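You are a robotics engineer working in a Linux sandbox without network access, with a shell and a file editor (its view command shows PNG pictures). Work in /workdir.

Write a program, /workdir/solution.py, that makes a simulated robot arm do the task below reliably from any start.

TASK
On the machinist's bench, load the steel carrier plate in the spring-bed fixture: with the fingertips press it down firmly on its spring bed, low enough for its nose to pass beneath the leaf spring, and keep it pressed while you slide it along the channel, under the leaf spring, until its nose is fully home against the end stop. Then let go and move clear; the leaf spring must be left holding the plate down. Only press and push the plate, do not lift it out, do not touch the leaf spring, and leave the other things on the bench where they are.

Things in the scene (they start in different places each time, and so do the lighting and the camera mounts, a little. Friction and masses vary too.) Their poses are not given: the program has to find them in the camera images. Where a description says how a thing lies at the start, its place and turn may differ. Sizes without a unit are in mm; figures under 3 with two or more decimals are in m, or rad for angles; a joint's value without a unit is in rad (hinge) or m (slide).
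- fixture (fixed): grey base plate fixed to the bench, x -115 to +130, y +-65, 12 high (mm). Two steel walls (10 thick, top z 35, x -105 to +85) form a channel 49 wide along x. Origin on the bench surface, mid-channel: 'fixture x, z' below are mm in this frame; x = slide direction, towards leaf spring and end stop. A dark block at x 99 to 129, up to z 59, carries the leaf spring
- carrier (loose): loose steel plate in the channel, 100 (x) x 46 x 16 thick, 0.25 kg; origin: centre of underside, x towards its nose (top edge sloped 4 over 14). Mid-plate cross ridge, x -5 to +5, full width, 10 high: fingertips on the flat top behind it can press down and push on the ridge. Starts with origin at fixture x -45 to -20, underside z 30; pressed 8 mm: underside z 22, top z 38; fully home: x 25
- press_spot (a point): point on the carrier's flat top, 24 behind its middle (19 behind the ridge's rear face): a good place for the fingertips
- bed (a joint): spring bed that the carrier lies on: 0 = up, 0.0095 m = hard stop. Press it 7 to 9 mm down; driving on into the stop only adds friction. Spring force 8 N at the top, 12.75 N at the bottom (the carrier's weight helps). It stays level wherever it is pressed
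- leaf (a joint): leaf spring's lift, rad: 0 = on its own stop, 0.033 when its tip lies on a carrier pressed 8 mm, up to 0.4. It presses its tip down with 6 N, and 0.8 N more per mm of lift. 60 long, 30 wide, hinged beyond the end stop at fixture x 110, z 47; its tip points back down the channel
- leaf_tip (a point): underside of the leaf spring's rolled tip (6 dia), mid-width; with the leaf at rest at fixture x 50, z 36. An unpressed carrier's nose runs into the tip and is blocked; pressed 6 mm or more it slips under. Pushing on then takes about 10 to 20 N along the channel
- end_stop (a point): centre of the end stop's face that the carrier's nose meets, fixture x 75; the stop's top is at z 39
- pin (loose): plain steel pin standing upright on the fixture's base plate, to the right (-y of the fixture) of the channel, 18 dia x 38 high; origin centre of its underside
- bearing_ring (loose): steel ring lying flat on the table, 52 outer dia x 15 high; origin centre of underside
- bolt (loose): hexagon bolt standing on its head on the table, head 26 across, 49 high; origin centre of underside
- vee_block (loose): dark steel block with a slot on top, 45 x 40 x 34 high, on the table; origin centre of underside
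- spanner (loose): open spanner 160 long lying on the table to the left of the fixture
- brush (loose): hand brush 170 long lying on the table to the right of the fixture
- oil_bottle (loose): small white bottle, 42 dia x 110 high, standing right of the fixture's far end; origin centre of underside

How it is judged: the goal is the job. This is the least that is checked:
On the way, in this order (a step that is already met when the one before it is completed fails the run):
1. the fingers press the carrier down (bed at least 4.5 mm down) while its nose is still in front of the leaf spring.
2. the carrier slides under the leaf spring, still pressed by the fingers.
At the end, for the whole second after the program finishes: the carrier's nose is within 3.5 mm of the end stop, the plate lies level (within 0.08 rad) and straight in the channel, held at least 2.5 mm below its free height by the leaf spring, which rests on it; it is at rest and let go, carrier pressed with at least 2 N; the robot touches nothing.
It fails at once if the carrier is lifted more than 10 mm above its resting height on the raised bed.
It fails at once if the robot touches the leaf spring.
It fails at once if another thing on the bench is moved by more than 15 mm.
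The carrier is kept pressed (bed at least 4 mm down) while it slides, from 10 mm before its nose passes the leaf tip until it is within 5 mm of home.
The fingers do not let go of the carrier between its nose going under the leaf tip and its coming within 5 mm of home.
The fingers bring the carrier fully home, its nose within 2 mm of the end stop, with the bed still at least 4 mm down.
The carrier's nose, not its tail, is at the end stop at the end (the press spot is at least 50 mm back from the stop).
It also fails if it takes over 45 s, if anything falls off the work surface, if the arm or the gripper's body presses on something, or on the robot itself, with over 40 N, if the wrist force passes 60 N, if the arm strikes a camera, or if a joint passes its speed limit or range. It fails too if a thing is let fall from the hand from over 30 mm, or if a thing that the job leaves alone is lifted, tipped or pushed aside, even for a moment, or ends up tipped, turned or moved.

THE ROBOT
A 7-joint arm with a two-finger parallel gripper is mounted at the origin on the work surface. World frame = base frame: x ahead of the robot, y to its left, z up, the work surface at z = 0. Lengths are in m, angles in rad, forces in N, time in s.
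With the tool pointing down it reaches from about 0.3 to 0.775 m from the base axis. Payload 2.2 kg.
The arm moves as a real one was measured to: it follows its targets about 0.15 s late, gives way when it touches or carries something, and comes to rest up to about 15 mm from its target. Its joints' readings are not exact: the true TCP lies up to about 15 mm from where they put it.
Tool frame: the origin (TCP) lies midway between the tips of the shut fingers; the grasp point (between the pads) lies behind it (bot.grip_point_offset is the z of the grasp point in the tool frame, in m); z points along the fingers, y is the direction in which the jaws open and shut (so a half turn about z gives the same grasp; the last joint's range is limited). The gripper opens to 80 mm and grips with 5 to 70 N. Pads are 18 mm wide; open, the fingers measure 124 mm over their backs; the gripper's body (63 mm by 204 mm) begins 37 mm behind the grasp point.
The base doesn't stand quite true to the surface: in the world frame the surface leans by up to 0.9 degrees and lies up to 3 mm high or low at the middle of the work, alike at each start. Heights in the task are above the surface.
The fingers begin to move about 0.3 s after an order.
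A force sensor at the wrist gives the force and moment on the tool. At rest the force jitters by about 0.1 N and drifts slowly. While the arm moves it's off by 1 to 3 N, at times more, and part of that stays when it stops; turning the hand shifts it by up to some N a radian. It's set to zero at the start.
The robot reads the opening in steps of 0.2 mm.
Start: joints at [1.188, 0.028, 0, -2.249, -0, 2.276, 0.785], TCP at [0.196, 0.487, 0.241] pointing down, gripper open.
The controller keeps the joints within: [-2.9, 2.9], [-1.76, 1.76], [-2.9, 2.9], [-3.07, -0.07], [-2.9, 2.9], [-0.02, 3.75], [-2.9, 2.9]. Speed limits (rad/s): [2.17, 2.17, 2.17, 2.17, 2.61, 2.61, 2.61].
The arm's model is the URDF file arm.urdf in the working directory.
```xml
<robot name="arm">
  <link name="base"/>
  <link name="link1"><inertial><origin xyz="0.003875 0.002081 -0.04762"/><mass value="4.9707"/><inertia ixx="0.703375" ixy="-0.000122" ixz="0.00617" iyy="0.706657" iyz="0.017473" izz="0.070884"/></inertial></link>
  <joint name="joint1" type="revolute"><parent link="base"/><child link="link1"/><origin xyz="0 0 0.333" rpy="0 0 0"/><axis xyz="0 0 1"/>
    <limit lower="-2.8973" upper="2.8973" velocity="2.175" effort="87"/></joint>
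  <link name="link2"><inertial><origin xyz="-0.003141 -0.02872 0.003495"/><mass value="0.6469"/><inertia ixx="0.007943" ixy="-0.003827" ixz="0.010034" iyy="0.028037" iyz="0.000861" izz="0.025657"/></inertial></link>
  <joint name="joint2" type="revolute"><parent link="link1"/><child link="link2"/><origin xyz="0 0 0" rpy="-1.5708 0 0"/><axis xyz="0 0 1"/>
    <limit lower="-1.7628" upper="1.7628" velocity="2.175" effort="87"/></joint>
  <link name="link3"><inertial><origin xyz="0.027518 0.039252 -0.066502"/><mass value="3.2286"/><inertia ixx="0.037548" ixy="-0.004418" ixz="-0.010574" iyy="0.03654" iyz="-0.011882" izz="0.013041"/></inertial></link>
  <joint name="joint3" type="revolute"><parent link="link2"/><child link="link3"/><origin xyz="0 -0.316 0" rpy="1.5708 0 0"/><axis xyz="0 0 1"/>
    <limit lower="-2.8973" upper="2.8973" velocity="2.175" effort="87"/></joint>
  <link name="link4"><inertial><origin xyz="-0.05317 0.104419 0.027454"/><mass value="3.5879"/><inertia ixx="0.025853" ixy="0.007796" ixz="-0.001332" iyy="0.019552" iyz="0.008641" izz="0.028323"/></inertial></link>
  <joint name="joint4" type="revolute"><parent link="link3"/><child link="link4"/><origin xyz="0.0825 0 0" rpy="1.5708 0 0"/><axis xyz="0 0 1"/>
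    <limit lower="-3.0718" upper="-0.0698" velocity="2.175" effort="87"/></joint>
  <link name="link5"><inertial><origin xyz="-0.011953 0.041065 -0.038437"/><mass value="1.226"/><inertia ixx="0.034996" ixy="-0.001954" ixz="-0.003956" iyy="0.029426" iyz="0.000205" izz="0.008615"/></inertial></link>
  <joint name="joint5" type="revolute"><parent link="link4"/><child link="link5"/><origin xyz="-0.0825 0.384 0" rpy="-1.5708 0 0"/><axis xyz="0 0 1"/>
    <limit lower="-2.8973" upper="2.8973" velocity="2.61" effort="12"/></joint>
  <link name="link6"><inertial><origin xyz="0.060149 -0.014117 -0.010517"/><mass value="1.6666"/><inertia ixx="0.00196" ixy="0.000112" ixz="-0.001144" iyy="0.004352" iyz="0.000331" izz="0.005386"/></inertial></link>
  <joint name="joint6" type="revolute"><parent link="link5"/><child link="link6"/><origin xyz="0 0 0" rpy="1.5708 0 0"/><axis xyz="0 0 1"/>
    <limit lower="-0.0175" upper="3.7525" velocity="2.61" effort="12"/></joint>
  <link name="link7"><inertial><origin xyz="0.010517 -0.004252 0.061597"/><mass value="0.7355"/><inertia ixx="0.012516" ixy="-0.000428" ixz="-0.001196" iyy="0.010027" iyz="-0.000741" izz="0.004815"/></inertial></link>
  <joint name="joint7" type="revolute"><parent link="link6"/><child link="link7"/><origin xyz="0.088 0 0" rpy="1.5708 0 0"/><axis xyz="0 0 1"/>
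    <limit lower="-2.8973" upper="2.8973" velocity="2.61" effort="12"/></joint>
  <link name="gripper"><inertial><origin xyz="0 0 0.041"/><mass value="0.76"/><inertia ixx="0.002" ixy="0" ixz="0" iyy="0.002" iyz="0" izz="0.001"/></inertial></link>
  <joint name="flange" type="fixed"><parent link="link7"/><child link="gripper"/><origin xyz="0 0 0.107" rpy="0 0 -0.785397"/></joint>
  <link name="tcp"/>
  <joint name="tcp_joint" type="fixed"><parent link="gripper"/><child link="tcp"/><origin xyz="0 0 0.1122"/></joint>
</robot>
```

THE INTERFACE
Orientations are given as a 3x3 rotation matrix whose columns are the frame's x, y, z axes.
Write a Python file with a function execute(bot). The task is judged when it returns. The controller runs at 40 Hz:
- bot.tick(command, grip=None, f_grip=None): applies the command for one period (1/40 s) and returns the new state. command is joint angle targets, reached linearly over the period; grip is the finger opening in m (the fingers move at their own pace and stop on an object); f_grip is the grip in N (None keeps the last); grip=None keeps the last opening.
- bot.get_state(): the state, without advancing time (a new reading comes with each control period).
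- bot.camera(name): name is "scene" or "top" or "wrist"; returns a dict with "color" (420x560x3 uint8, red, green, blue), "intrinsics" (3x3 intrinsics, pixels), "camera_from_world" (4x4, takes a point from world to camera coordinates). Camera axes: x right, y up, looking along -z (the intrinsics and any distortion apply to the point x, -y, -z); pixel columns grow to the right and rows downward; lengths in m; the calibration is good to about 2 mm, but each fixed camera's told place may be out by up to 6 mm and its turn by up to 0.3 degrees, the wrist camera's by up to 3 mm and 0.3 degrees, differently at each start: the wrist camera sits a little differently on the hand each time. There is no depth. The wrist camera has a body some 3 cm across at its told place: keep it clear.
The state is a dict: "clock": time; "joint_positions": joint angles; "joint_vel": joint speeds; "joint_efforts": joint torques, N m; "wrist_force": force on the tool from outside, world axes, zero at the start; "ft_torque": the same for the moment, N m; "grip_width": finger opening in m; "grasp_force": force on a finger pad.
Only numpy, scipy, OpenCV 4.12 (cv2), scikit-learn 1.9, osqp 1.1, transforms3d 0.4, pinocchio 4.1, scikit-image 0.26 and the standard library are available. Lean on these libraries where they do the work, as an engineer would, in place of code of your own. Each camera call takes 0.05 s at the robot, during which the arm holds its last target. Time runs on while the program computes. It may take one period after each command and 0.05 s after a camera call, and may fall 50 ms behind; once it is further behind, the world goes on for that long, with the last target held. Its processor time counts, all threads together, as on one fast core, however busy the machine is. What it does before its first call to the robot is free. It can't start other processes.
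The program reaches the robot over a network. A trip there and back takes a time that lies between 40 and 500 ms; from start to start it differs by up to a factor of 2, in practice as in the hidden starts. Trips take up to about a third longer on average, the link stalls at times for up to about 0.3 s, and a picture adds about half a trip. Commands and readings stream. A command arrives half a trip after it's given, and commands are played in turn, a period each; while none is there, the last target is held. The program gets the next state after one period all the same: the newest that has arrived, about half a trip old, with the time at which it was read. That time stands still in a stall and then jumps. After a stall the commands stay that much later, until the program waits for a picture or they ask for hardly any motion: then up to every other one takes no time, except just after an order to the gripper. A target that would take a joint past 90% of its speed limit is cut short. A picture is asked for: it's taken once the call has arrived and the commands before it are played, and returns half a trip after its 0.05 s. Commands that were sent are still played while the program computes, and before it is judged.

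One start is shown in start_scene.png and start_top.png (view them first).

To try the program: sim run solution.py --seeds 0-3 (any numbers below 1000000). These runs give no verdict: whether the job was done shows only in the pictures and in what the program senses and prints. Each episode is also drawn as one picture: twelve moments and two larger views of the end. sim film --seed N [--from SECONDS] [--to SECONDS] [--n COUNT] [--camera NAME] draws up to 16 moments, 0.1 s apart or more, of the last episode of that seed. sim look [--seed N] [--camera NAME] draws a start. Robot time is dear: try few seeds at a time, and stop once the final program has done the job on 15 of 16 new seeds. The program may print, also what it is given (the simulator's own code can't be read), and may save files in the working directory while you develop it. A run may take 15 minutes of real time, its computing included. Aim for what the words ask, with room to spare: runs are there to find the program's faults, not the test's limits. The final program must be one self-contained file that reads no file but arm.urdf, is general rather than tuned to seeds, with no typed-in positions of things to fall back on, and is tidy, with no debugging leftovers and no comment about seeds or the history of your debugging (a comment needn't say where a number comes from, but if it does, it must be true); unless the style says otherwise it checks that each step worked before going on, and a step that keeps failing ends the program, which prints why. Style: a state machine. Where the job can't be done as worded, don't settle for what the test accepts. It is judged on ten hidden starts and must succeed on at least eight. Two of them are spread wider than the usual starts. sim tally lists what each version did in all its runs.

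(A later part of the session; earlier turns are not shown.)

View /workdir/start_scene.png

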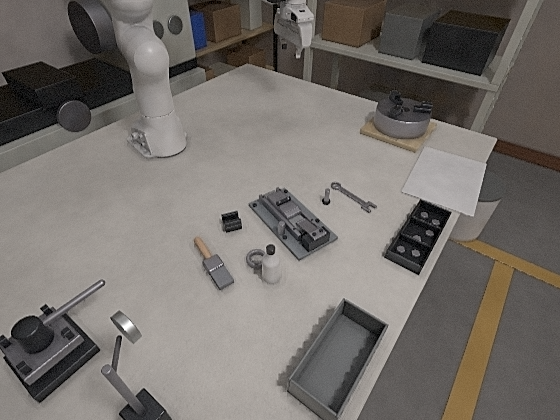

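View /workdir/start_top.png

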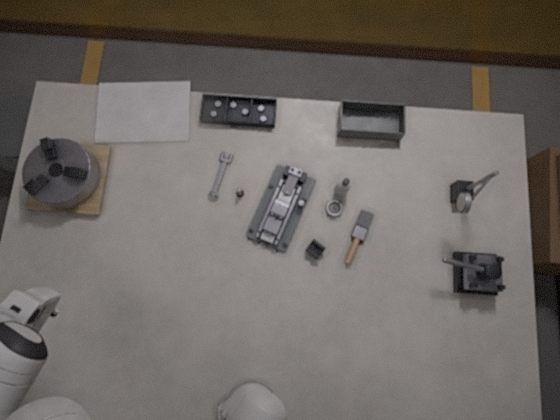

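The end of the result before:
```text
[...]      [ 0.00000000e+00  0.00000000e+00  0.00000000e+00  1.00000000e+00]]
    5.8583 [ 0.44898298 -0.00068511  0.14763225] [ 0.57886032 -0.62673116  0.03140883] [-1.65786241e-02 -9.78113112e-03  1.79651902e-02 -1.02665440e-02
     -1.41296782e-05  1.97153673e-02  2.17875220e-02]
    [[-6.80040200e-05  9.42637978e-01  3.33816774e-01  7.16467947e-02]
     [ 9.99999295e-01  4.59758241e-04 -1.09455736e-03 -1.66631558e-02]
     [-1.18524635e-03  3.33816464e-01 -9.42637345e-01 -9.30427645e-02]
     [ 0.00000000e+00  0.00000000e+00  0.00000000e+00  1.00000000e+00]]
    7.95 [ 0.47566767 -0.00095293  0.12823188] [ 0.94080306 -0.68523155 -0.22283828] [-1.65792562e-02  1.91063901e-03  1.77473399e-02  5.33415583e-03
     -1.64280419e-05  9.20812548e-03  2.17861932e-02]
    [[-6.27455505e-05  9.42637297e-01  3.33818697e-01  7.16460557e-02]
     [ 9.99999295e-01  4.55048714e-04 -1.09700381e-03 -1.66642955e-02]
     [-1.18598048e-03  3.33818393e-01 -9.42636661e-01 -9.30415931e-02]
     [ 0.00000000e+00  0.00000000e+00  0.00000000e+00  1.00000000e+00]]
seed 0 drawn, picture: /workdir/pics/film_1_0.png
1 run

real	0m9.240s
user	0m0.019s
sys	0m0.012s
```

```bash
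cd /workdir; python -c "
import cv2,numpy as np,pickle
o=pickle.load(open('data/probe.pkl','rb'))
ims=[cv2.resize(c['color'][...,::-1],None,fx=1.7,fy=1.7,interpolation=cv2.INTER_CUBIC) for n,c,s in o['pics'] if n=='wrist']
cv2.imwrite('m.png',np.vstack([np.hstack(ims[0:2]),np.hstack(ims[2:4])]))
np.set_printoptions(precision=4,suppress=True,linewidth=200)
for c,s in o['log'][::6]: print(round(s['clock'],3),c-s['joint_positions'],s['wrist_force'].round(1),s['grip_width'])
"
```

View /workdir/m.png

View /workdir/pics/film_1_0.png

```text
0.342 [-0. -0.  0.  0. -0. -0.  0.] [-0.1  0.   0. ] 0.080605
0.492 [-0.0037 -0.001   0.     -0.0007  0.      0.      0.    ] [0. 0. 0.] 0.080605
0.642 [-0.0212 -0.0065  0.     -0.0043 -0.      0.0002  0.    ] [-0.3  0.3 -0.1] 0.080605
0.792 [-0.0516 -0.0145  0.001  -0.012  -0.      0.0005  0.    ] [-1.5  1.  -0.6] 0.071205
0.942 [-0.0836 -0.0268  0.0049 -0.0242 -0.      0.0011  0.    ] [-1.4 -0.3 -0.9] 0.0564
1.092 [-0.1148 -0.0436  0.0093 -0.0387 -0.      0.0019  0.    ] [-1.   0.8 -0.1] 0.041595
1.242 [-0.1426 -0.0589  0.0136 -0.0519 -0.      0.0028  0.0022] [-1.4  2.  -0.5] 0.026555
1.392 [-0.1634 -0.0663  0.0178 -0.0598 -0.      0.0039  0.0083] [ 0.1  2.4 -0.7] 0.011515
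1.542 [-0.1755 -0.069   0.0212 -0.0632 -0.0001  0.0051  0.0145] [-0.3  2.3 -0.1] 0.00094
1.692 [-0.1787 -0.0697  0.0237 -0.0639 -0.0001  0.0063  0.019 ] [ 0.9 -0.3 -0.8] 0.00047
1.842 [-0.1724 -0.0685  0.0253 -0.0625 -0.0001  0.0074  0.0214] [ 1.7 -0.1 -0.5] 0.00047
1.992 [-0.157  -0.0647  0.0258 -0.0584 -0.0001  0.0084  0.0218] [1.5 0.1 0.2] 0.00047
2.142 [-0.1343 -0.0584  0.0258 -0.052  -0.0001  0.0092  0.0219] [-0.2  0.3  0.2] 0.00047
2.292 [-0.1068 -0.0503  0.0258 -0.0439 -0.0001  0.0099  0.0219] [ 1.9 -0.5  0.5] 0.00047
2.442 [-0.0777 -0.0416  0.0258 -0.0353 -0.0001  0.0103  0.0219] [ 0.8 -0.2 -1.2] 0.00047
2.592 [-0.0505 -0.0334  0.0257 -0.0272 -0.0001  0.0105  0.0219] [-0.  -1.4 -0. ] 0.00047
2.742 [-0.0287 -0.027   0.0238 -0.021  -0.0001  0.0106  0.0219] [ 0.8 -0.5 -1. ] 0.00047
2.892 [-0.0176 -0.0237  0.0206 -0.0178 -0.0001  0.0106  0.0219] [ 0.6 -1.2 -0. ] 0.00047
3.042 [-0.0165 -0.0233  0.0183 -0.0174 -0.0001  0.0106  0.0219] [ 0.7 -0.5 -0. ] 0.00047
3.192 [-0.0165 -0.0233  0.0176 -0.0174 -0.0001  0.0106  0.0219] [ 0.9 -0.7 -0.3] 0.00047
3.342 [-0.0163 -0.0233  0.0176 -0.0174 -0.0001  0.0106  0.0219] [ 0.9 -0.7 -0.3] 0.00047
3.492 [-0.0163 -0.0233  0.0176 -0.0173 -0.0001  0.0106  0.0219] [ 0.9 -0.6 -0.2] 0.00047
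3.983 [-0.0163 -0.0228  0.0176 -0.0175 -0.0001  0.0112  0.0219] [ 0.9 -0.6 -0.2] 0.00047
4.133 [-0.0164 -0.0131  0.0176 -0.021  -0.0001  0.0245  0.0219] [ 1.  -0.9 -0.1] 0.00047
4.283 [-0.0164  0.0144  0.0176 -0.0274 -0.0001  0.0615  0.0218] [ 1.  -0.6  0.1] 0.00047
4.433 [-0.0164  0.0521  0.0177 -0.0267 -0.0001  0.0973  0.0218] [ 0.1 -0.4  0.7] 0.00047
4.583 [-0.0165  0.0709  0.0178 -0.0221 -0.0001  0.1098  0.0218] [ 0.9 -0.8  0.1] 0.00047
4.733 [-0.0165  0.0624  0.0179 -0.019  -0.      0.1001  0.0218] [ 1.3 -1.2  0.6] 0.00047
4.883 [-0.0166  0.0371  0.0179 -0.016  -0.      0.0742  0.0218] [ 1.2 -1.4 -0.1] 0.00047
5.033 [-0.0166  0.0084  0.018  -0.012  -0.      0.0426  0.0218] [ 0.9 -0.9 -1. ] 0.00047
5.183 [-0.0166 -0.0084  0.018  -0.0103 -0.      0.0233  0.0218] [ 0.5 -1.3 -0.7] 0.00047
5.333 [-0.0166 -0.0098  0.018  -0.0103 -0.      0.0202  0.0218] [ 0.6 -0.7  0.1] 0.00047
5.483 [-0.0166 -0.0098  0.018  -0.0103 -0.      0.0197  0.0218] [ 0.6 -0.7 -0. ] 0.00047
5.633 [-0.0166 -0.0098  0.018  -0.0103 -0.      0.0197  0.0218] [ 0.5 -0.7  0. ] 0.00047
5.783 [-0.0166 -0.0098  0.018  -0.0103 -0.      0.0197  0.0218] [ 0.5 -0.7  0. ] 0.00047
6.275 [-0.0166 -0.0093  0.018  -0.0099 -0.      0.0198  0.0218] [ 0.6 -0.7  0.1] 0.00047
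6.425 [-0.0166 -0.0002  0.018  -0.0028 -0.      0.0218  0.0218] [ 0.4 -0.7 -0.1] 0.00047
6.575 [-0.0166  0.0236  0.018   0.0158 -0.      0.0252  0.0218] [ 0.3 -0.8  0. ] 0.00047
6.725 [-0.0166  0.0521  0.018   0.0407 -0.      0.0235  0.0218] [ 0.5 -0.5  0.3] 0.00047
6.875 [-0.0166  0.0621  0.0179  0.0506 -0.      0.0194  0.0218] [ 0.7 -0.6  0.7] 0.00047
7.025 [-0.0166  0.0467  0.0179  0.0395 -0.      0.0151  0.0218] [ 0.7 -1.1 -0. ] 0.00047
7.175 [-0.0166  0.0199  0.0179  0.02   -0.      0.0105  0.0218] [ 0.6 -0.2  0.1] 0.00047
7.325 [-0.0166  0.0037  0.0179  0.0076 -0.      0.0092  0.0218] [ 1.2 -0.6 -0.4] 0.00047
7.475 [-0.0166  0.0019  0.0178  0.0054 -0.      0.0092  0.0218] [ 0.8 -0.7 -0.2] 0.00047
7.625 [-0.0166  0.0019  0.0177  0.0053 -0.      0.0092  0.0218] [ 0.8 -0.7 -0.3] 0.00047
7.775 [-0.0166  0.0019  0.0177  0.0053 -0.      0.0092  0.0218] [ 0.9 -0.7 -0.2] 0.00047
7.925 [-0.0166  0.0019  0.0177  0.0053 -0.      0.0092  0.0218] [ 0.9 -0.7 -0.2] 0.00047
```

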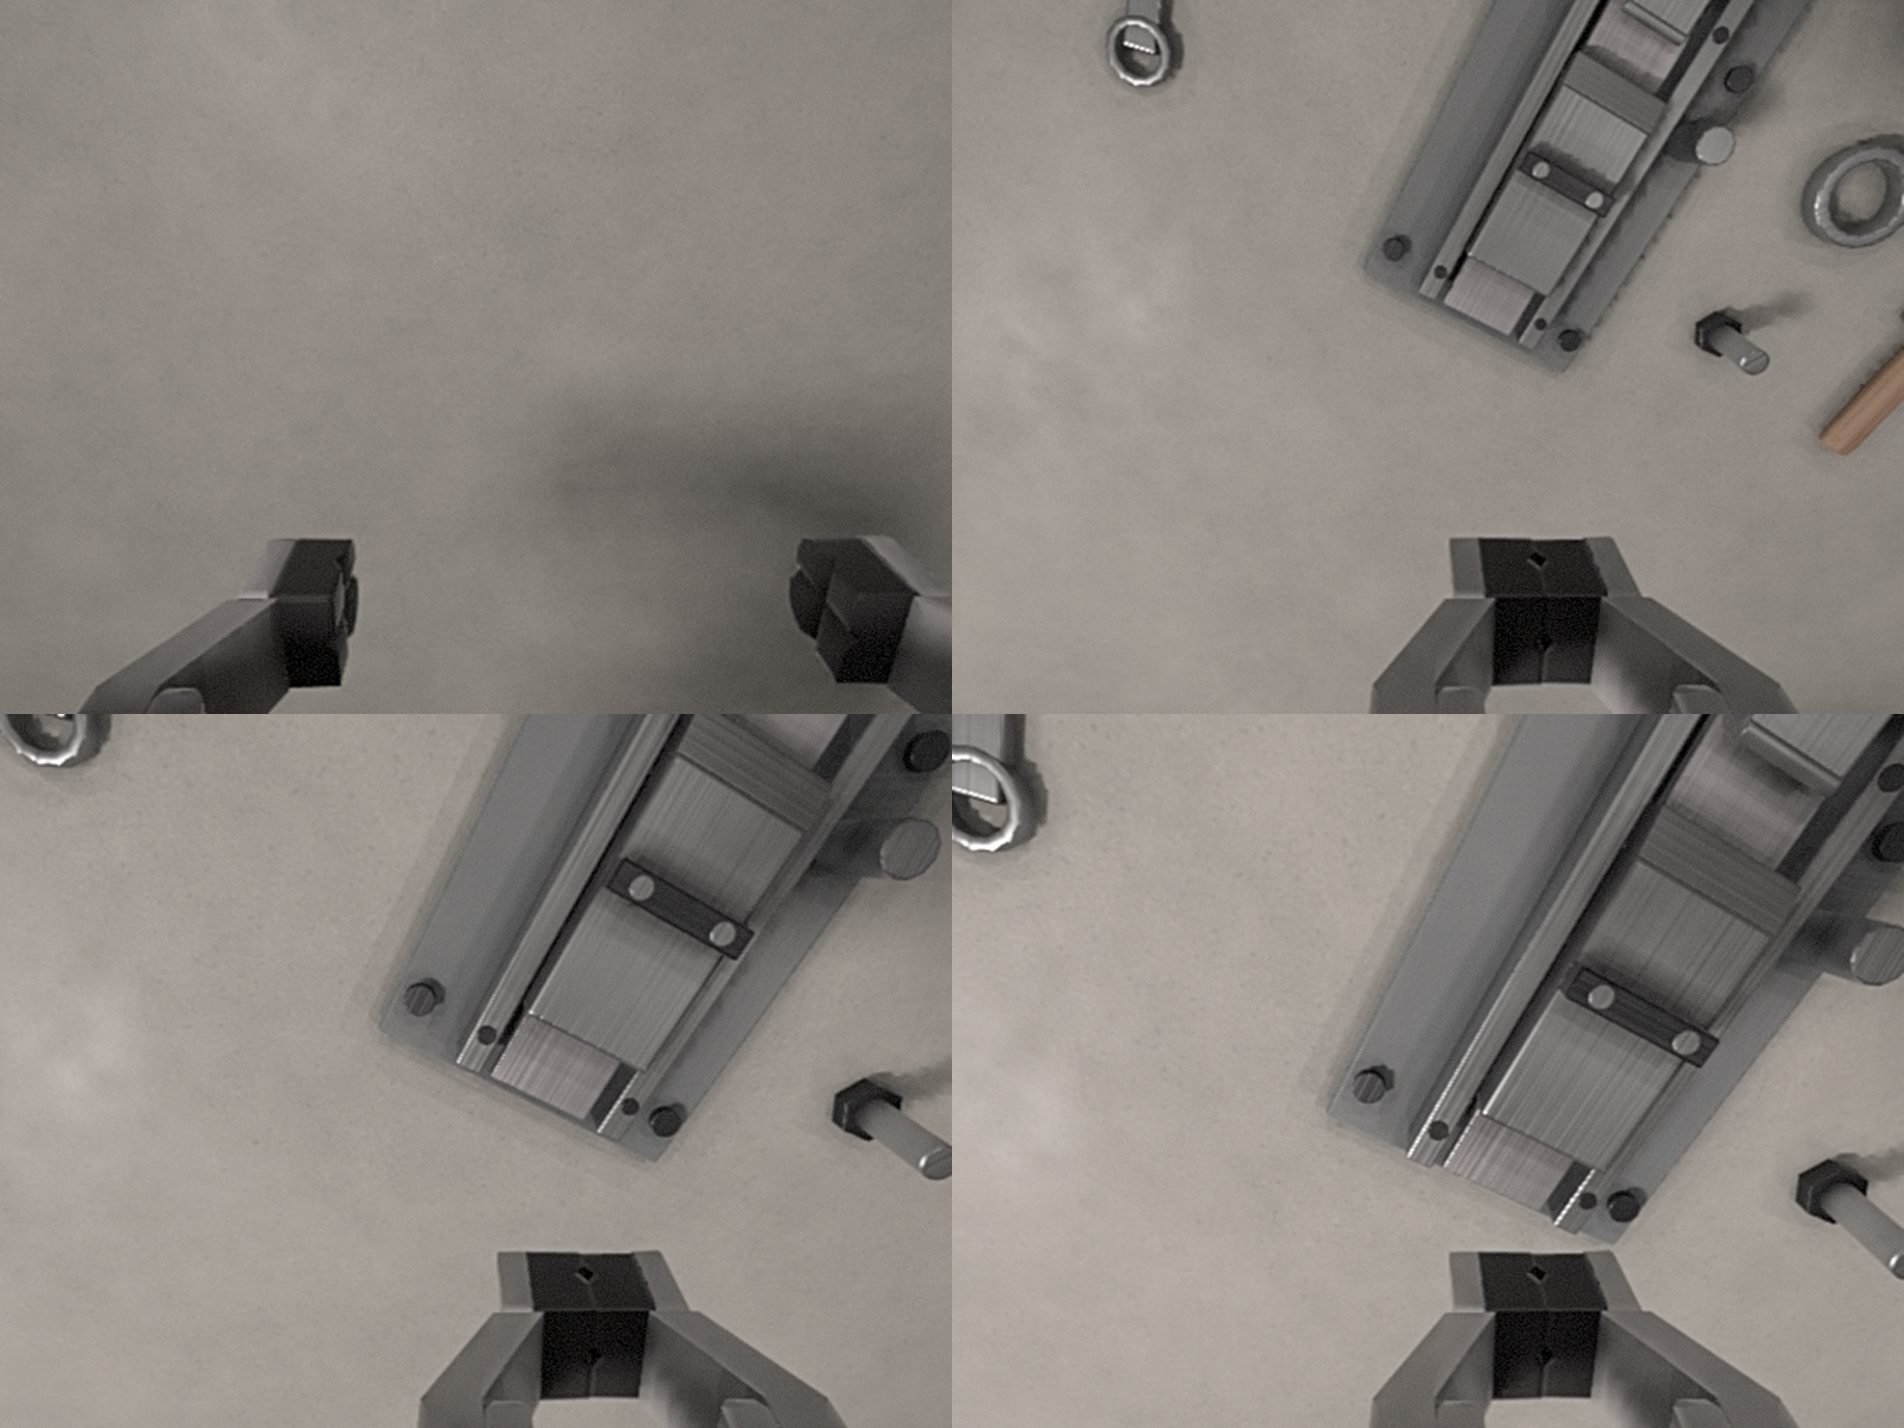

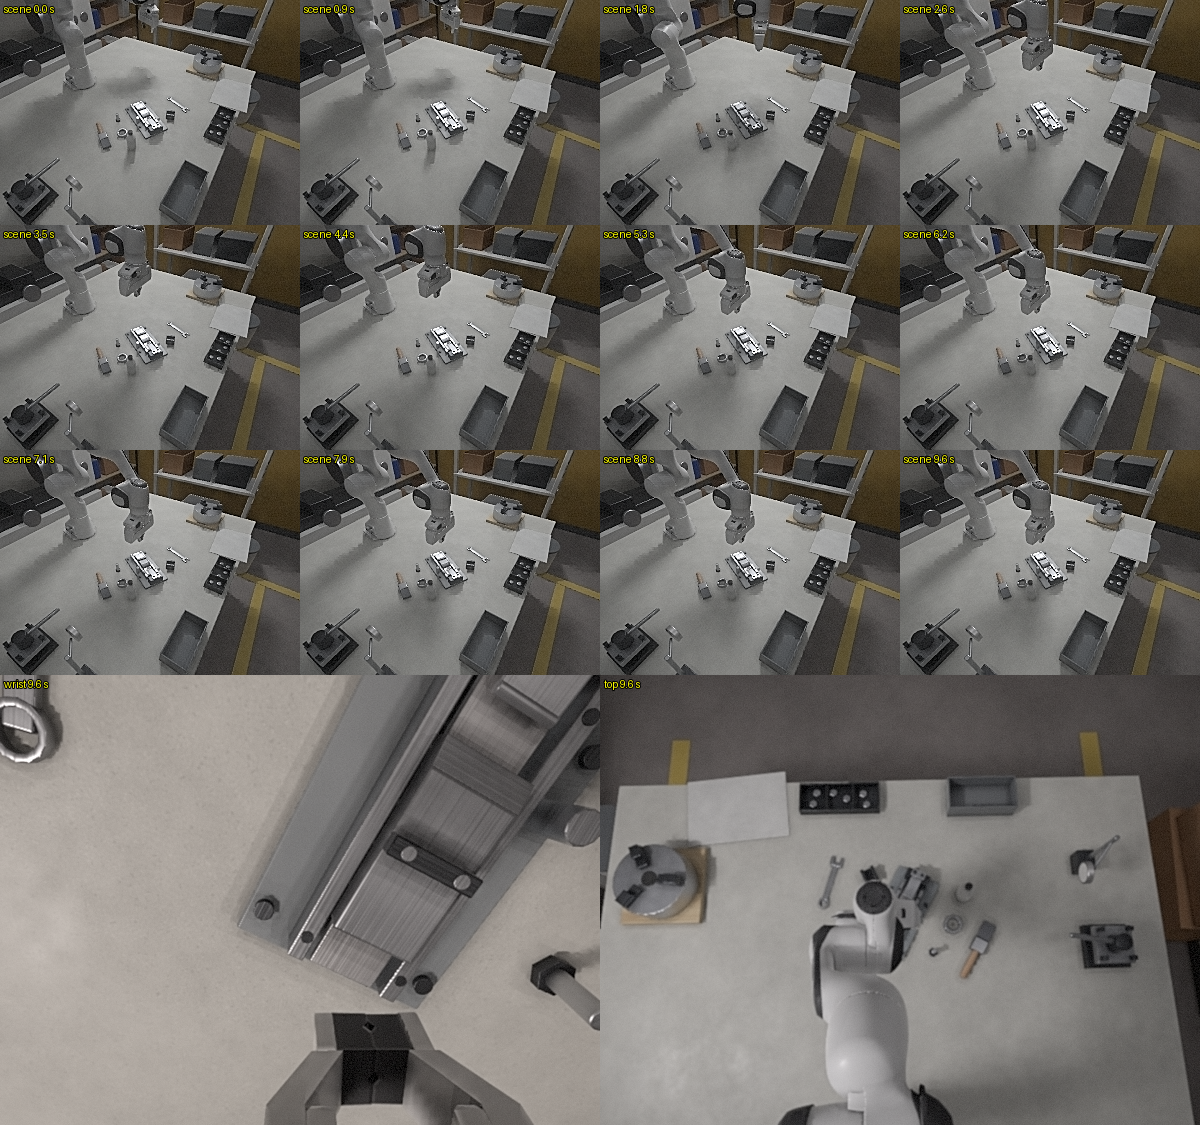

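```bash
cd /workdir; cat > dev/ident.py <<'E'
import numpy as np,pickle,pinocchio as pin,cv2
np.set_printoptions(precision=2,suppress=True,linewidth=200)
m=pin.buildModelFromUrdf('arm.urdf'); d=m.createData()
o=pickle.load(open('data/probe.pkl','rb'))
for c,s in o['log'][::5]:
    q=s['joint_positions']; print(round(s['clock'],2),(s['joint_efforts']-pin.computeGeneralizedGravity(m,d,q)),s['joint_vel'])
print(np.diff([s['clock'] for c,s in o['log']]).round(3)*1000)
print([(n,s['clock']) for n,c,s in o['pics']])
w=[c['color'][...,::-1] for n,c,s in o['pics'] if n=='wrist']
f=lambda a:cv2.resize(cv2.convertScaleAbs(a,alpha=1.6),None,fx=5,fy=5,interpolation=cv2.INTER_CUBIC)
cv2.imwrite('m.png',np.vstack([np.hstack([f(w[0][300:420,110:240]),f(w[0][300:420,430:560])]),f(w[1][300:420,220:480])]))
E
python dev/ident.py; for s in $(seq 6 29); do sim look --seed $s --camera top; done | tail -1
```

View /workdir/m.png

```text
0.34 [ 0.18 -0.87  0.21  0.58 -0.01  0.11 -0.1 ] [ 0. -0.  0.  0. -0.  0.  0.]
0.47 [ 0.16  0.06  0.19 -0.06 -0.01 -0.04 -0.09] [ 0.  0. -0. -0. -0. -0.  0.]
0.59 [-0.53 -0.58 -0.41  0.32  0.01  0.06 -0.05] [-0.    0.01  0.    0.   -0.    0.    0.  ]
0.72 [-2.16 -0.75 -1.83  0.22 -0.05  0.02 -0.01] [-0.05 -0.   -0.01 -0.   -0.    0.   -0.  ]
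0.84 [-2.44 -1.07 -2.06 -0.14 -0.18 -0.07 -0.18] [-0.18  0.   -0.02  0.    0.   -0.   -0.  ]
0.97 [-2.09 -1.89 -1.72 -0.28 -0.29 -0.11 -0.36] [-0.32  0.   -0.03 -0.01  0.    0.   -0.  ]
1.09 [-1.87 -3.15 -1.51 -0.25 -0.42 -0.11 -0.51] [-0.45 -0.01 -0.03 -0.03  0.   -0.   -0.  ]
1.22 [-1.62 -3.7  -1.29 -0.24 -0.48 -0.15 -0.58] [-0.58 -0.06 -0.03 -0.08 -0.    0.   -0.03]
1.34 [-1.12 -3.46 -0.83 -0.4  -0.53 -0.24 -0.57] [-0.7  -0.12 -0.03 -0.12  0.    0.   -0.05]
1.47 [-0.54 -3.14 -0.33 -0.53 -0.56 -0.26 -0.59] [-0.8  -0.15 -0.02 -0.16 -0.   -0.   -0.04]
1.59 [-0.1  -3.02  0.09 -0.53 -0.57 -0.26 -0.59] [-0.86 -0.17 -0.02 -0.17  0.    0.   -0.03]
1.72 [ 0.25 -3.    0.45 -0.53 -0.59 -0.2  -0.58] [-0.89 -0.17 -0.01 -0.18  0.    0.   -0.02]
1.84 [ 0.54 -2.94  0.8  -0.5  -0.58 -0.16 -0.56] [-0.88 -0.17 -0.01 -0.18  0.    0.   -0.01]
1.97 [ 0.76 -2.85  1.05 -0.45 -0.53 -0.11 -0.53] [-0.84 -0.17 -0.   -0.18  0.    0.   -0.  ]
2.09 [ 0.9  -2.71  1.33 -0.38 -0.47 -0.04 -0.46] [-0.76 -0.16 -0.   -0.17  0.    0.   -0.  ]
2.22 [ 1.02 -2.6   1.66 -0.29 -0.4   0.02 -0.35] [-0.66 -0.15 -0.   -0.15  0.    0.   -0.  ]
2.34 [ 1.04 -2.49  1.92 -0.21 -0.29  0.1  -0.22] [-0.53 -0.12 -0.   -0.12  0.   -0.   -0.  ]
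2.47 [ 0.95 -2.41  2.12 -0.17 -0.19  0.17 -0.08] [-0.4 -0.1 -0.  -0.1 -0.   0.   0. ]
2.59 [ 0.83 -2.37  2.26 -0.12 -0.08  0.23  0.05] [-0.26 -0.07  0.01 -0.07  0.    0.    0.  ]
2.72 [ 0.55 -2.38  2.03 -0.1   0.04  0.27  0.21] [-0.15 -0.04  0.02 -0.04  0.    0.   -0.  ]
2.84 [ 0.14 -2.42  1.64 -0.13  0.11  0.3   0.35] [-0.06 -0.02  0.02 -0.02 -0.   -0.   -0.  ]
2.97 [-0.38 -2.48  1.19 -0.15  0.18  0.31  0.44] [-0.   -0.    0.01 -0.   -0.    0.   -0.  ]
3.09 [-0.61 -2.5   0.95 -0.17  0.16  0.3   0.45] [-0.   -0.    0.01 -0.   -0.   -0.    0.  ]
3.22 [-0.58 -2.49  1.   -0.18  0.17  0.31  0.44] [-0.  0.  0. -0.  0.  0.  0.]
3.34 [-0.55 -2.5   1.01 -0.17  0.16  0.3   0.43] [-0.  0.  0.  0. -0.  0.  0.]
3.47 [-0.57 -2.49  1.01 -0.17  0.16  0.31  0.44] [-0. -0. -0. -0.  0. -0.  0.]
3.93 [-0.56 -2.5   1.   -0.17  0.17  0.31  0.45] [ 0.  0.  0. -0. -0. -0. -0.]
4.06 [-0.56 -2.49  1.01 -0.19  0.15  0.31  0.44] [-0.  0.  0.  0.  0. -0.  0.]
4.18 [-0.58 -1.9   1.01 -0.43  0.17  0.44  0.44] [ 0.   -0.   -0.   -0.01 -0.    0.   -0.  ]
4.31 [-0.56 -0.02  0.99 -0.79  0.16  0.76  0.44] [-0.   -0.    0.   -0.08 -0.    0.07  0.  ]
4.43 [-0.57  1.56  1.   -1.    0.16  0.73  0.43] [ 0.    0.1  -0.   -0.14  0.    0.27  0.  ]
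4.56 [-0.58  1.09  0.99 -0.58  0.17  0.74  0.44] [ 0.    0.26  0.   -0.15  0.    0.41 -0.  ]
4.68 [-0.56 -0.21  1.   -0.12  0.19  0.77  0.44] [-0.    0.36  0.   -0.12 -0.    0.46  0.  ]
4.81 [-0.54 -1.34  1.01  0.21  0.2   0.81  0.42] [-0.    0.36 -0.   -0.09 -0.    0.42  0.  ]
4.93 [-0.52 -2.01  1.03  0.42  0.22  0.82  0.43] [ 0.    0.28 -0.   -0.06  0.    0.33  0.  ]
5.06 [-0.49 -2.18  1.06  0.45  0.22  0.82  0.43] [ 0.    0.16  0.   -0.02 -0.    0.19 -0.  ]
5.18 [-0.49 -1.81  1.06  0.25  0.22  0.79  0.43] [-0.    0.04 -0.    0.    0.    0.06 -0.  ]
5.31 [-0.49 -1.34  1.08  0.03  0.23  0.75  0.44] [ 0.   -0.   -0.    0.    0.    0.01  0.  ]
5.43 [-0.48 -1.34  1.08  0.04  0.22  0.75  0.43] [ 0. -0. -0. -0. -0.  0. -0.]
5.56 [-0.49 -1.33  1.07  0.03  0.23  0.76  0.43] [-0. -0.  0.  0. -0. -0.  0.]
5.68 [-0.49 -1.32  1.08  0.04  0.22  0.76  0.43] [-0.  0. -0.  0.  0.  0. -0.]
5.81 [-0.49 -1.33  1.08  0.04  0.24  0.75  0.43] [ 0. -0. -0.  0.  0.  0.  0.]
6.28 [-0.48 -1.32  1.08  0.04  0.23  0.76  0.44] [-0. -0. -0. -0. -0.  0. -0.]
6.4 [-0.48 -1.29  1.08  0.06  0.22  0.77  0.43] [ 0. -0.  0.  0.  0.  0. -0.]
6.53 [-0.49 -0.71  1.07  0.32  0.22  0.77  0.43] [ 0.    0.   -0.    0.    0.    0.02  0.  ]
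6.65 [-0.47  0.28  1.07  1.1   0.22  0.75  0.44] [ 0.    0.02 -0.    0.   -0.    0.06  0.  ]
6.78 [-0.48  0.52  1.08  1.73  0.22  0.77  0.43] [-0.    0.12 -0.    0.08 -0.    0.08  0.  ]
6.9 [-0.47  0.25  1.09  1.43  0.23  0.73  0.43] [ 0.    0.22  0.    0.16 -0.    0.06 -0.  ]
7.03 [-0.45 -0.5   1.11  1.24  0.23  0.73  0.43] [-0.    0.24 -0.    0.18  0.    0.05 -0.  ]
7.15 [-0.41 -1.26  1.14  1.27  0.24  0.76  0.43] [ 0.    0.19 -0.    0.14  0.    0.03 -0.  ]
7.28 [-0.4  -1.49  1.15  1.32  0.23  0.76  0.43] [-0.    0.09  0.    0.07 -0.    0.    0.  ]
7.4 [-0.41 -1.02  1.14  1.33  0.23  0.68  0.43] [-0.    0.    0.    0.01  0.    0.   -0.  ]
7.53 [-0.42 -0.95  1.12  1.34  0.25  0.69  0.43] [ 0. -0.  0. -0. -0.  0. -0.]
7.65 [-0.41 -0.96  1.13  1.34  0.24  0.68  0.43] [ 0. -0. -0. -0.  0. -0. -0.]
7.78 [-0.42 -0.97  1.13  1.34  0.23  0.68  0.44] [-0.  0.  0.  0.  0. -0.  0.]
7.9 [-0.43 -0.95  1.13  1.34  0.24  0.67  0.45] [ 0. -0.  0.  0. -0. -0. -0.]
[ 25.  25.  25.  25.  25.  25.  25.  25.  25.  25.  25.  25.  25.  25.  25.  25.  25.  25.  25.  25.  25.  25.  25.  25.  25.  25.  25.  25.  25.  25.  25.  25.  25.  25.  25.  25.  25.  25.  25.
  25.  25.  25.  25.  25.  25.  25.  25.  25.  25.  25.  25.  25.  25.  25.  25.  25.  25.  25.  25.  25.  25.  25.  25.  25.  25.  25.  25.  25.  25.  25.  25.  25.  25.  25.  25.  25.  25.  25.
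  25.  25.  25.  25.  25.  25.  25.  25.  25.  25.  25.  25.  25.  25.  25.  25.  25.  25.  25.  25.  25.  25.  25.  25.  25.  25.  25.  25.  25.  25.  25.  25.  25.  25.  25.  25.  25.  25.  25.
  25.  25.  25.  25.  25.  25.  25.  25.  25.  25.  25.  25. 367.  25.  25.  25.  25.  25.  25.  25.  25.  25.  25.  25.  25.  25.  25.  25.  25.  25.  25.  25.  25.  25.  25.  25.  25.  25.  25.
  25.  25.  25.  25.  25.  25.  25.  25.  25.  25.  25.  25.  25.  25.  25.  25.  25.  25.  25.  25.  25.  25.  25.  25.  25.  25.  25.  25.  25.  25.  25.  25.  25.  25.  25.  25.  25.  25.  25.
  25.  25.  25.  25.  25.  25.  25.  25.  25.  25.  25.  25. 367.  25.  25.  25.  25.  25.  25.  25.  25.  25.  25.  25.  25.  25.  25.  25.  25.  25.  25.  25.  25.  25.  25.  25.  25.  25.  25.
  25.  25.  25.  25.  25.  25.  25.  25.  25.  25.  25.  25.  25.  25.  25.  25.  25.  25.  25.  25.  25.  25.  25.  25.  25.  25.  25.  25.  25.  25.  25.  25.  25.  25.  25.  25.  25.  25.  25.
  25.  25.  25.  25.]
[('top', 0.0917), ('scene', 0.2083), ('wrist', 0.3167), ('wrist', 3.6833), ('top', 3.8), ('scene', 3.9083), ('wrist', 5.975), ('top', 6.0833), ('scene', 6.2), ('wrist', 8.0667), ('top', 8.175), ('scene', 8.2917)]
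picture: /workdir/pics/look_32.png
```

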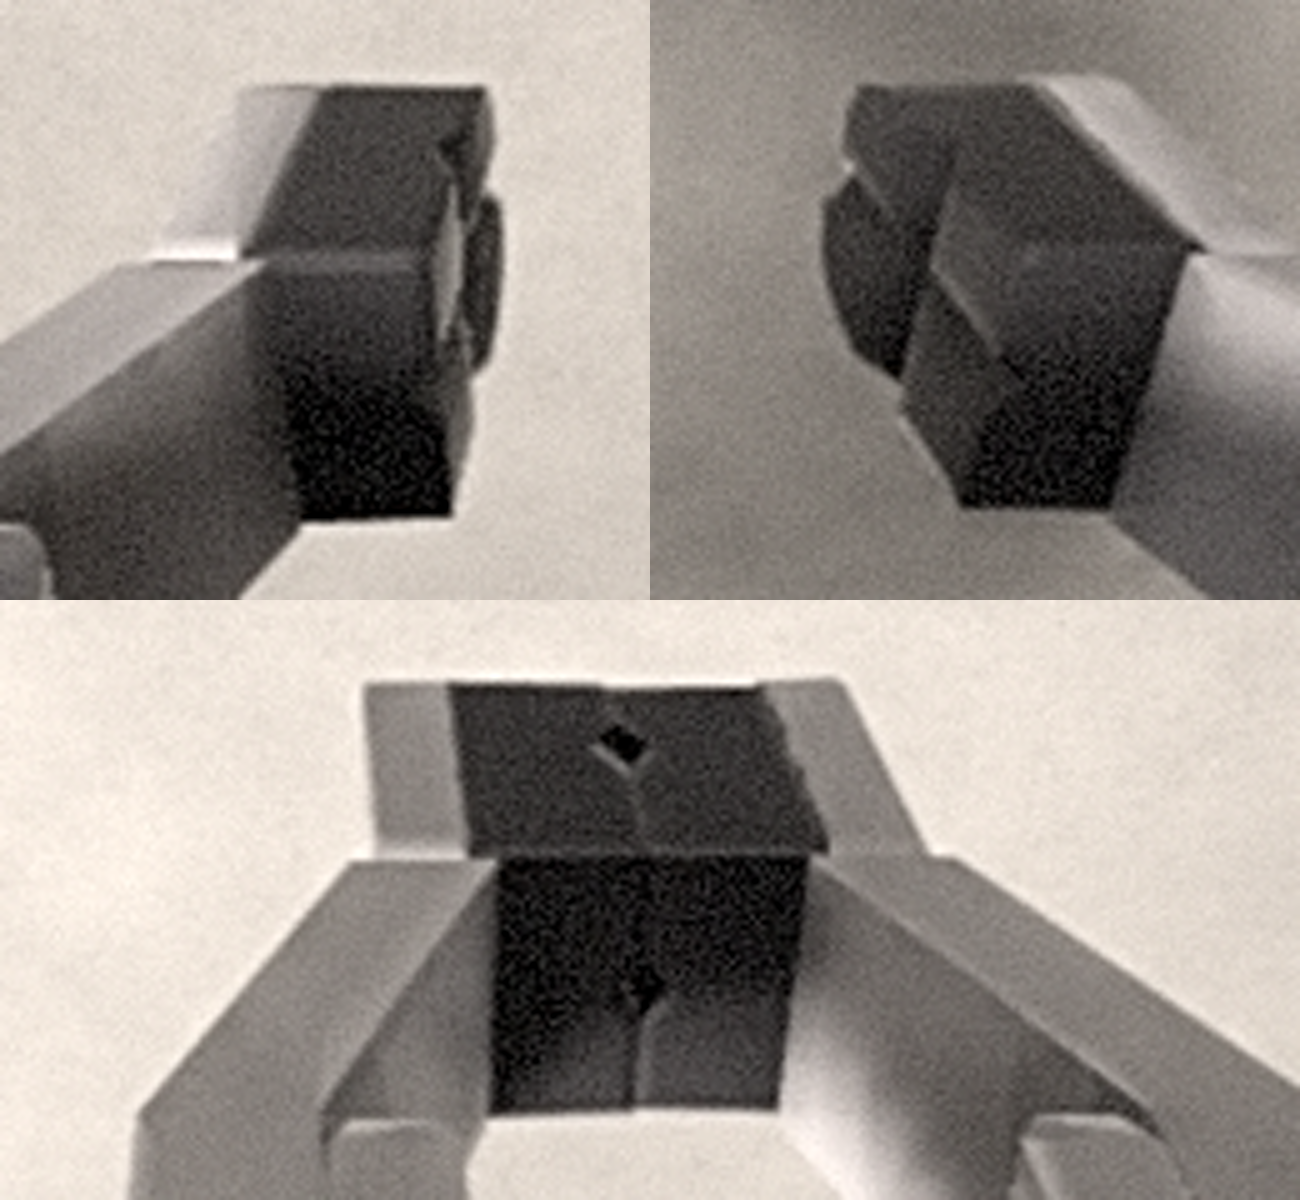

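```bash
cd /workdir; cat > dev/ident2.py <<'E'
import numpy as np,pickle,pinocchio as pin,cv2
np.set_printoptions(precision=2,suppress=True,linewidth=200)
m=pin.buildModelFromUrdf('arm.urdf'); d=m.createData()
o=pickle.load(open('data/probe.pkl','rb'))
L=o['log']
t0=L[0][1]['joint_efforts']-pin.computeGeneralizedGravity(m,d,L[0][1]['joint_positions'])
for fr in ('gripper','tcp'):
 for lag in (0,1,2,3,4):
  A=[];b=[]
  for i in range(lag+3,len(L)):
    s=L[i][1];q=s['joint_positions'];e=L[i-lag][0]-q;v=s['joint_vel']
    J=pin.computeFrameJacobian(m,d,q,m.getFrameId(fr),pin.LOCAL_WORLD_ALIGNED)
    Jl,Ja=J[:3],J[3:]
    A.append(np.c_[np.diag(e),Jl.T@Jl@e,Ja.T@Ja@e,-np.diag(v),-Jl.T@Jl@v,-Ja.T@Ja@v,np.eye(7)]); b.append(s['joint_efforts']-pin.computeGeneralizedGravity(m,d,q))
  A=np.vstack(A);b=np.concatenate(b);x=np.linalg.lstsq(A,b,rcond=None)[0]
  print(fr,lag,np.std(A@x-b).round(3),x)
n,c,s=o['pics'][2]
pin.framesForwardKinematics(m,d,s['joint_positions']);T=d.oMf[m.getFrameId('tcp')].homogeneous
for p in ([.009,0,0],[.009,.04,0],[.009,-.04,0],[.009,0,-.018]):
    X=(c['camera_from_world']@T@np.r_[p,1])[:3]*[1,-1,-1];u=c['intrinsics']@X;print(p,u[:2]/u[2])
ims=[cv2.imread(f'pics/look_{i}.png')[60:340,120:440] for i in range(9,33)]
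cv2.imwrite('m.png',np.vstack([np.hstack(ims[i:i+6]) for i in range(0,24,6)]))
E
python dev/ident2.py
```

View /workdir/m.png

```text
gripper 0 0.195 [  13.75   33.75   60.37   22.52 -506.49   13.63   20.13  189.49   10.09    4.33    5.41   -2.84    2.96   -3.75    1.65   -1.68   23.88    2.81   -0.1    -0.85    0.12    0.23    0.      0.07
   -0.2 ]
gripper 1 0.17 [  15.51   35.35   59.56   24.11 -443.03   16.8    18.07  253.93   11.26    4.32    5.75   -0.61    3.47   -3.1     2.03   -1.32   28.69    2.75   -0.07   -0.72    0.15    0.17   -0.01    0.03
   -0.18]
gripper 2 0.14 [  18.74   36.11   58.15   25.22 -345.38   20.2    15.93  342.83   12.21    4.4     6.04    1.28    3.96   -2.52    2.3    -0.87   33.44    2.6    -0.03   -0.56    0.17    0.09   -0.01   -0.02
   -0.16]
gripper 3 0.102 [  24.95   35.61   56.24   25.58 -216.23   23.26   14.    461.78   12.73    4.63    6.29    2.81    4.44   -1.99    2.36   -0.35   36.89    2.37    0.05   -0.38    0.18   -0.01   -0.01   -0.05
   -0.13]
gripper 4 0.061 [  29.71   33.7    54.86   24.89 -115.45   24.82   12.05  613.96   13.7     4.43    6.61    4.6     4.92   -1.29    2.09   -0.03   36.98    2.13    0.1    -0.17    0.18   -0.14   -0.02   -0.07
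   -0.11]
tcp 0 0.189 [ 20.68  39.91  63.2   14.67  59.38   9.79  20.37 175.03   9.95   5.54   6.07  -6.57   1.35 -11.02   1.31  -5.81  22.44   2.56   0.01  -0.81   0.08   0.08   0.06   0.12  -0.23]
tcp 1 0.168 [ 29.58  44.35  63.39  14.02 328.08  11.84  18.61 226.77   8.94   6.44   6.71  -6.71   1.57 -11.12   1.62  -4.77  25.86   2.2    0.11  -0.68   0.04   0.01   0.09   0.11  -0.17]
tcp 2 0.145 [ 42.64  49.13  62.41  12.18 652.6   14.15  17.78 296.37   6.44   7.44   7.32  -7.08   1.75 -11.73   1.91  -3.45  28.98   1.71   0.25  -0.55  -0.01  -0.07   0.14   0.13  -0.11]
tcp 3 0.129 [ 55.9   54.18  60.63   8.93 995.74  16.47  18.47 385.88   2.19   7.82   7.9   -7.21   1.94 -12.92   2.11  -1.98  30.66   1.17   0.35  -0.42  -0.08  -0.15   0.22   0.17  -0.04]
tcp 4 0.131 [  49.24   59.92   61.71    5.05 1220.     18.09   20.26  481.66   -2.26    5.92    8.45   -6.34    2.25  -16.      2.09   -0.81   28.21    0.83    0.13   -0.27   -0.2    -0.25    0.29    0.22
    0.01]
[0.009, 0, 0] [332.53 300.44]
[0.009, 0.04, 0] [462.44 300.35]
[0.009, -0.04, 0] [202.53 300.54]
[0.009, 0, -0.018] [342.58 340.41]
```

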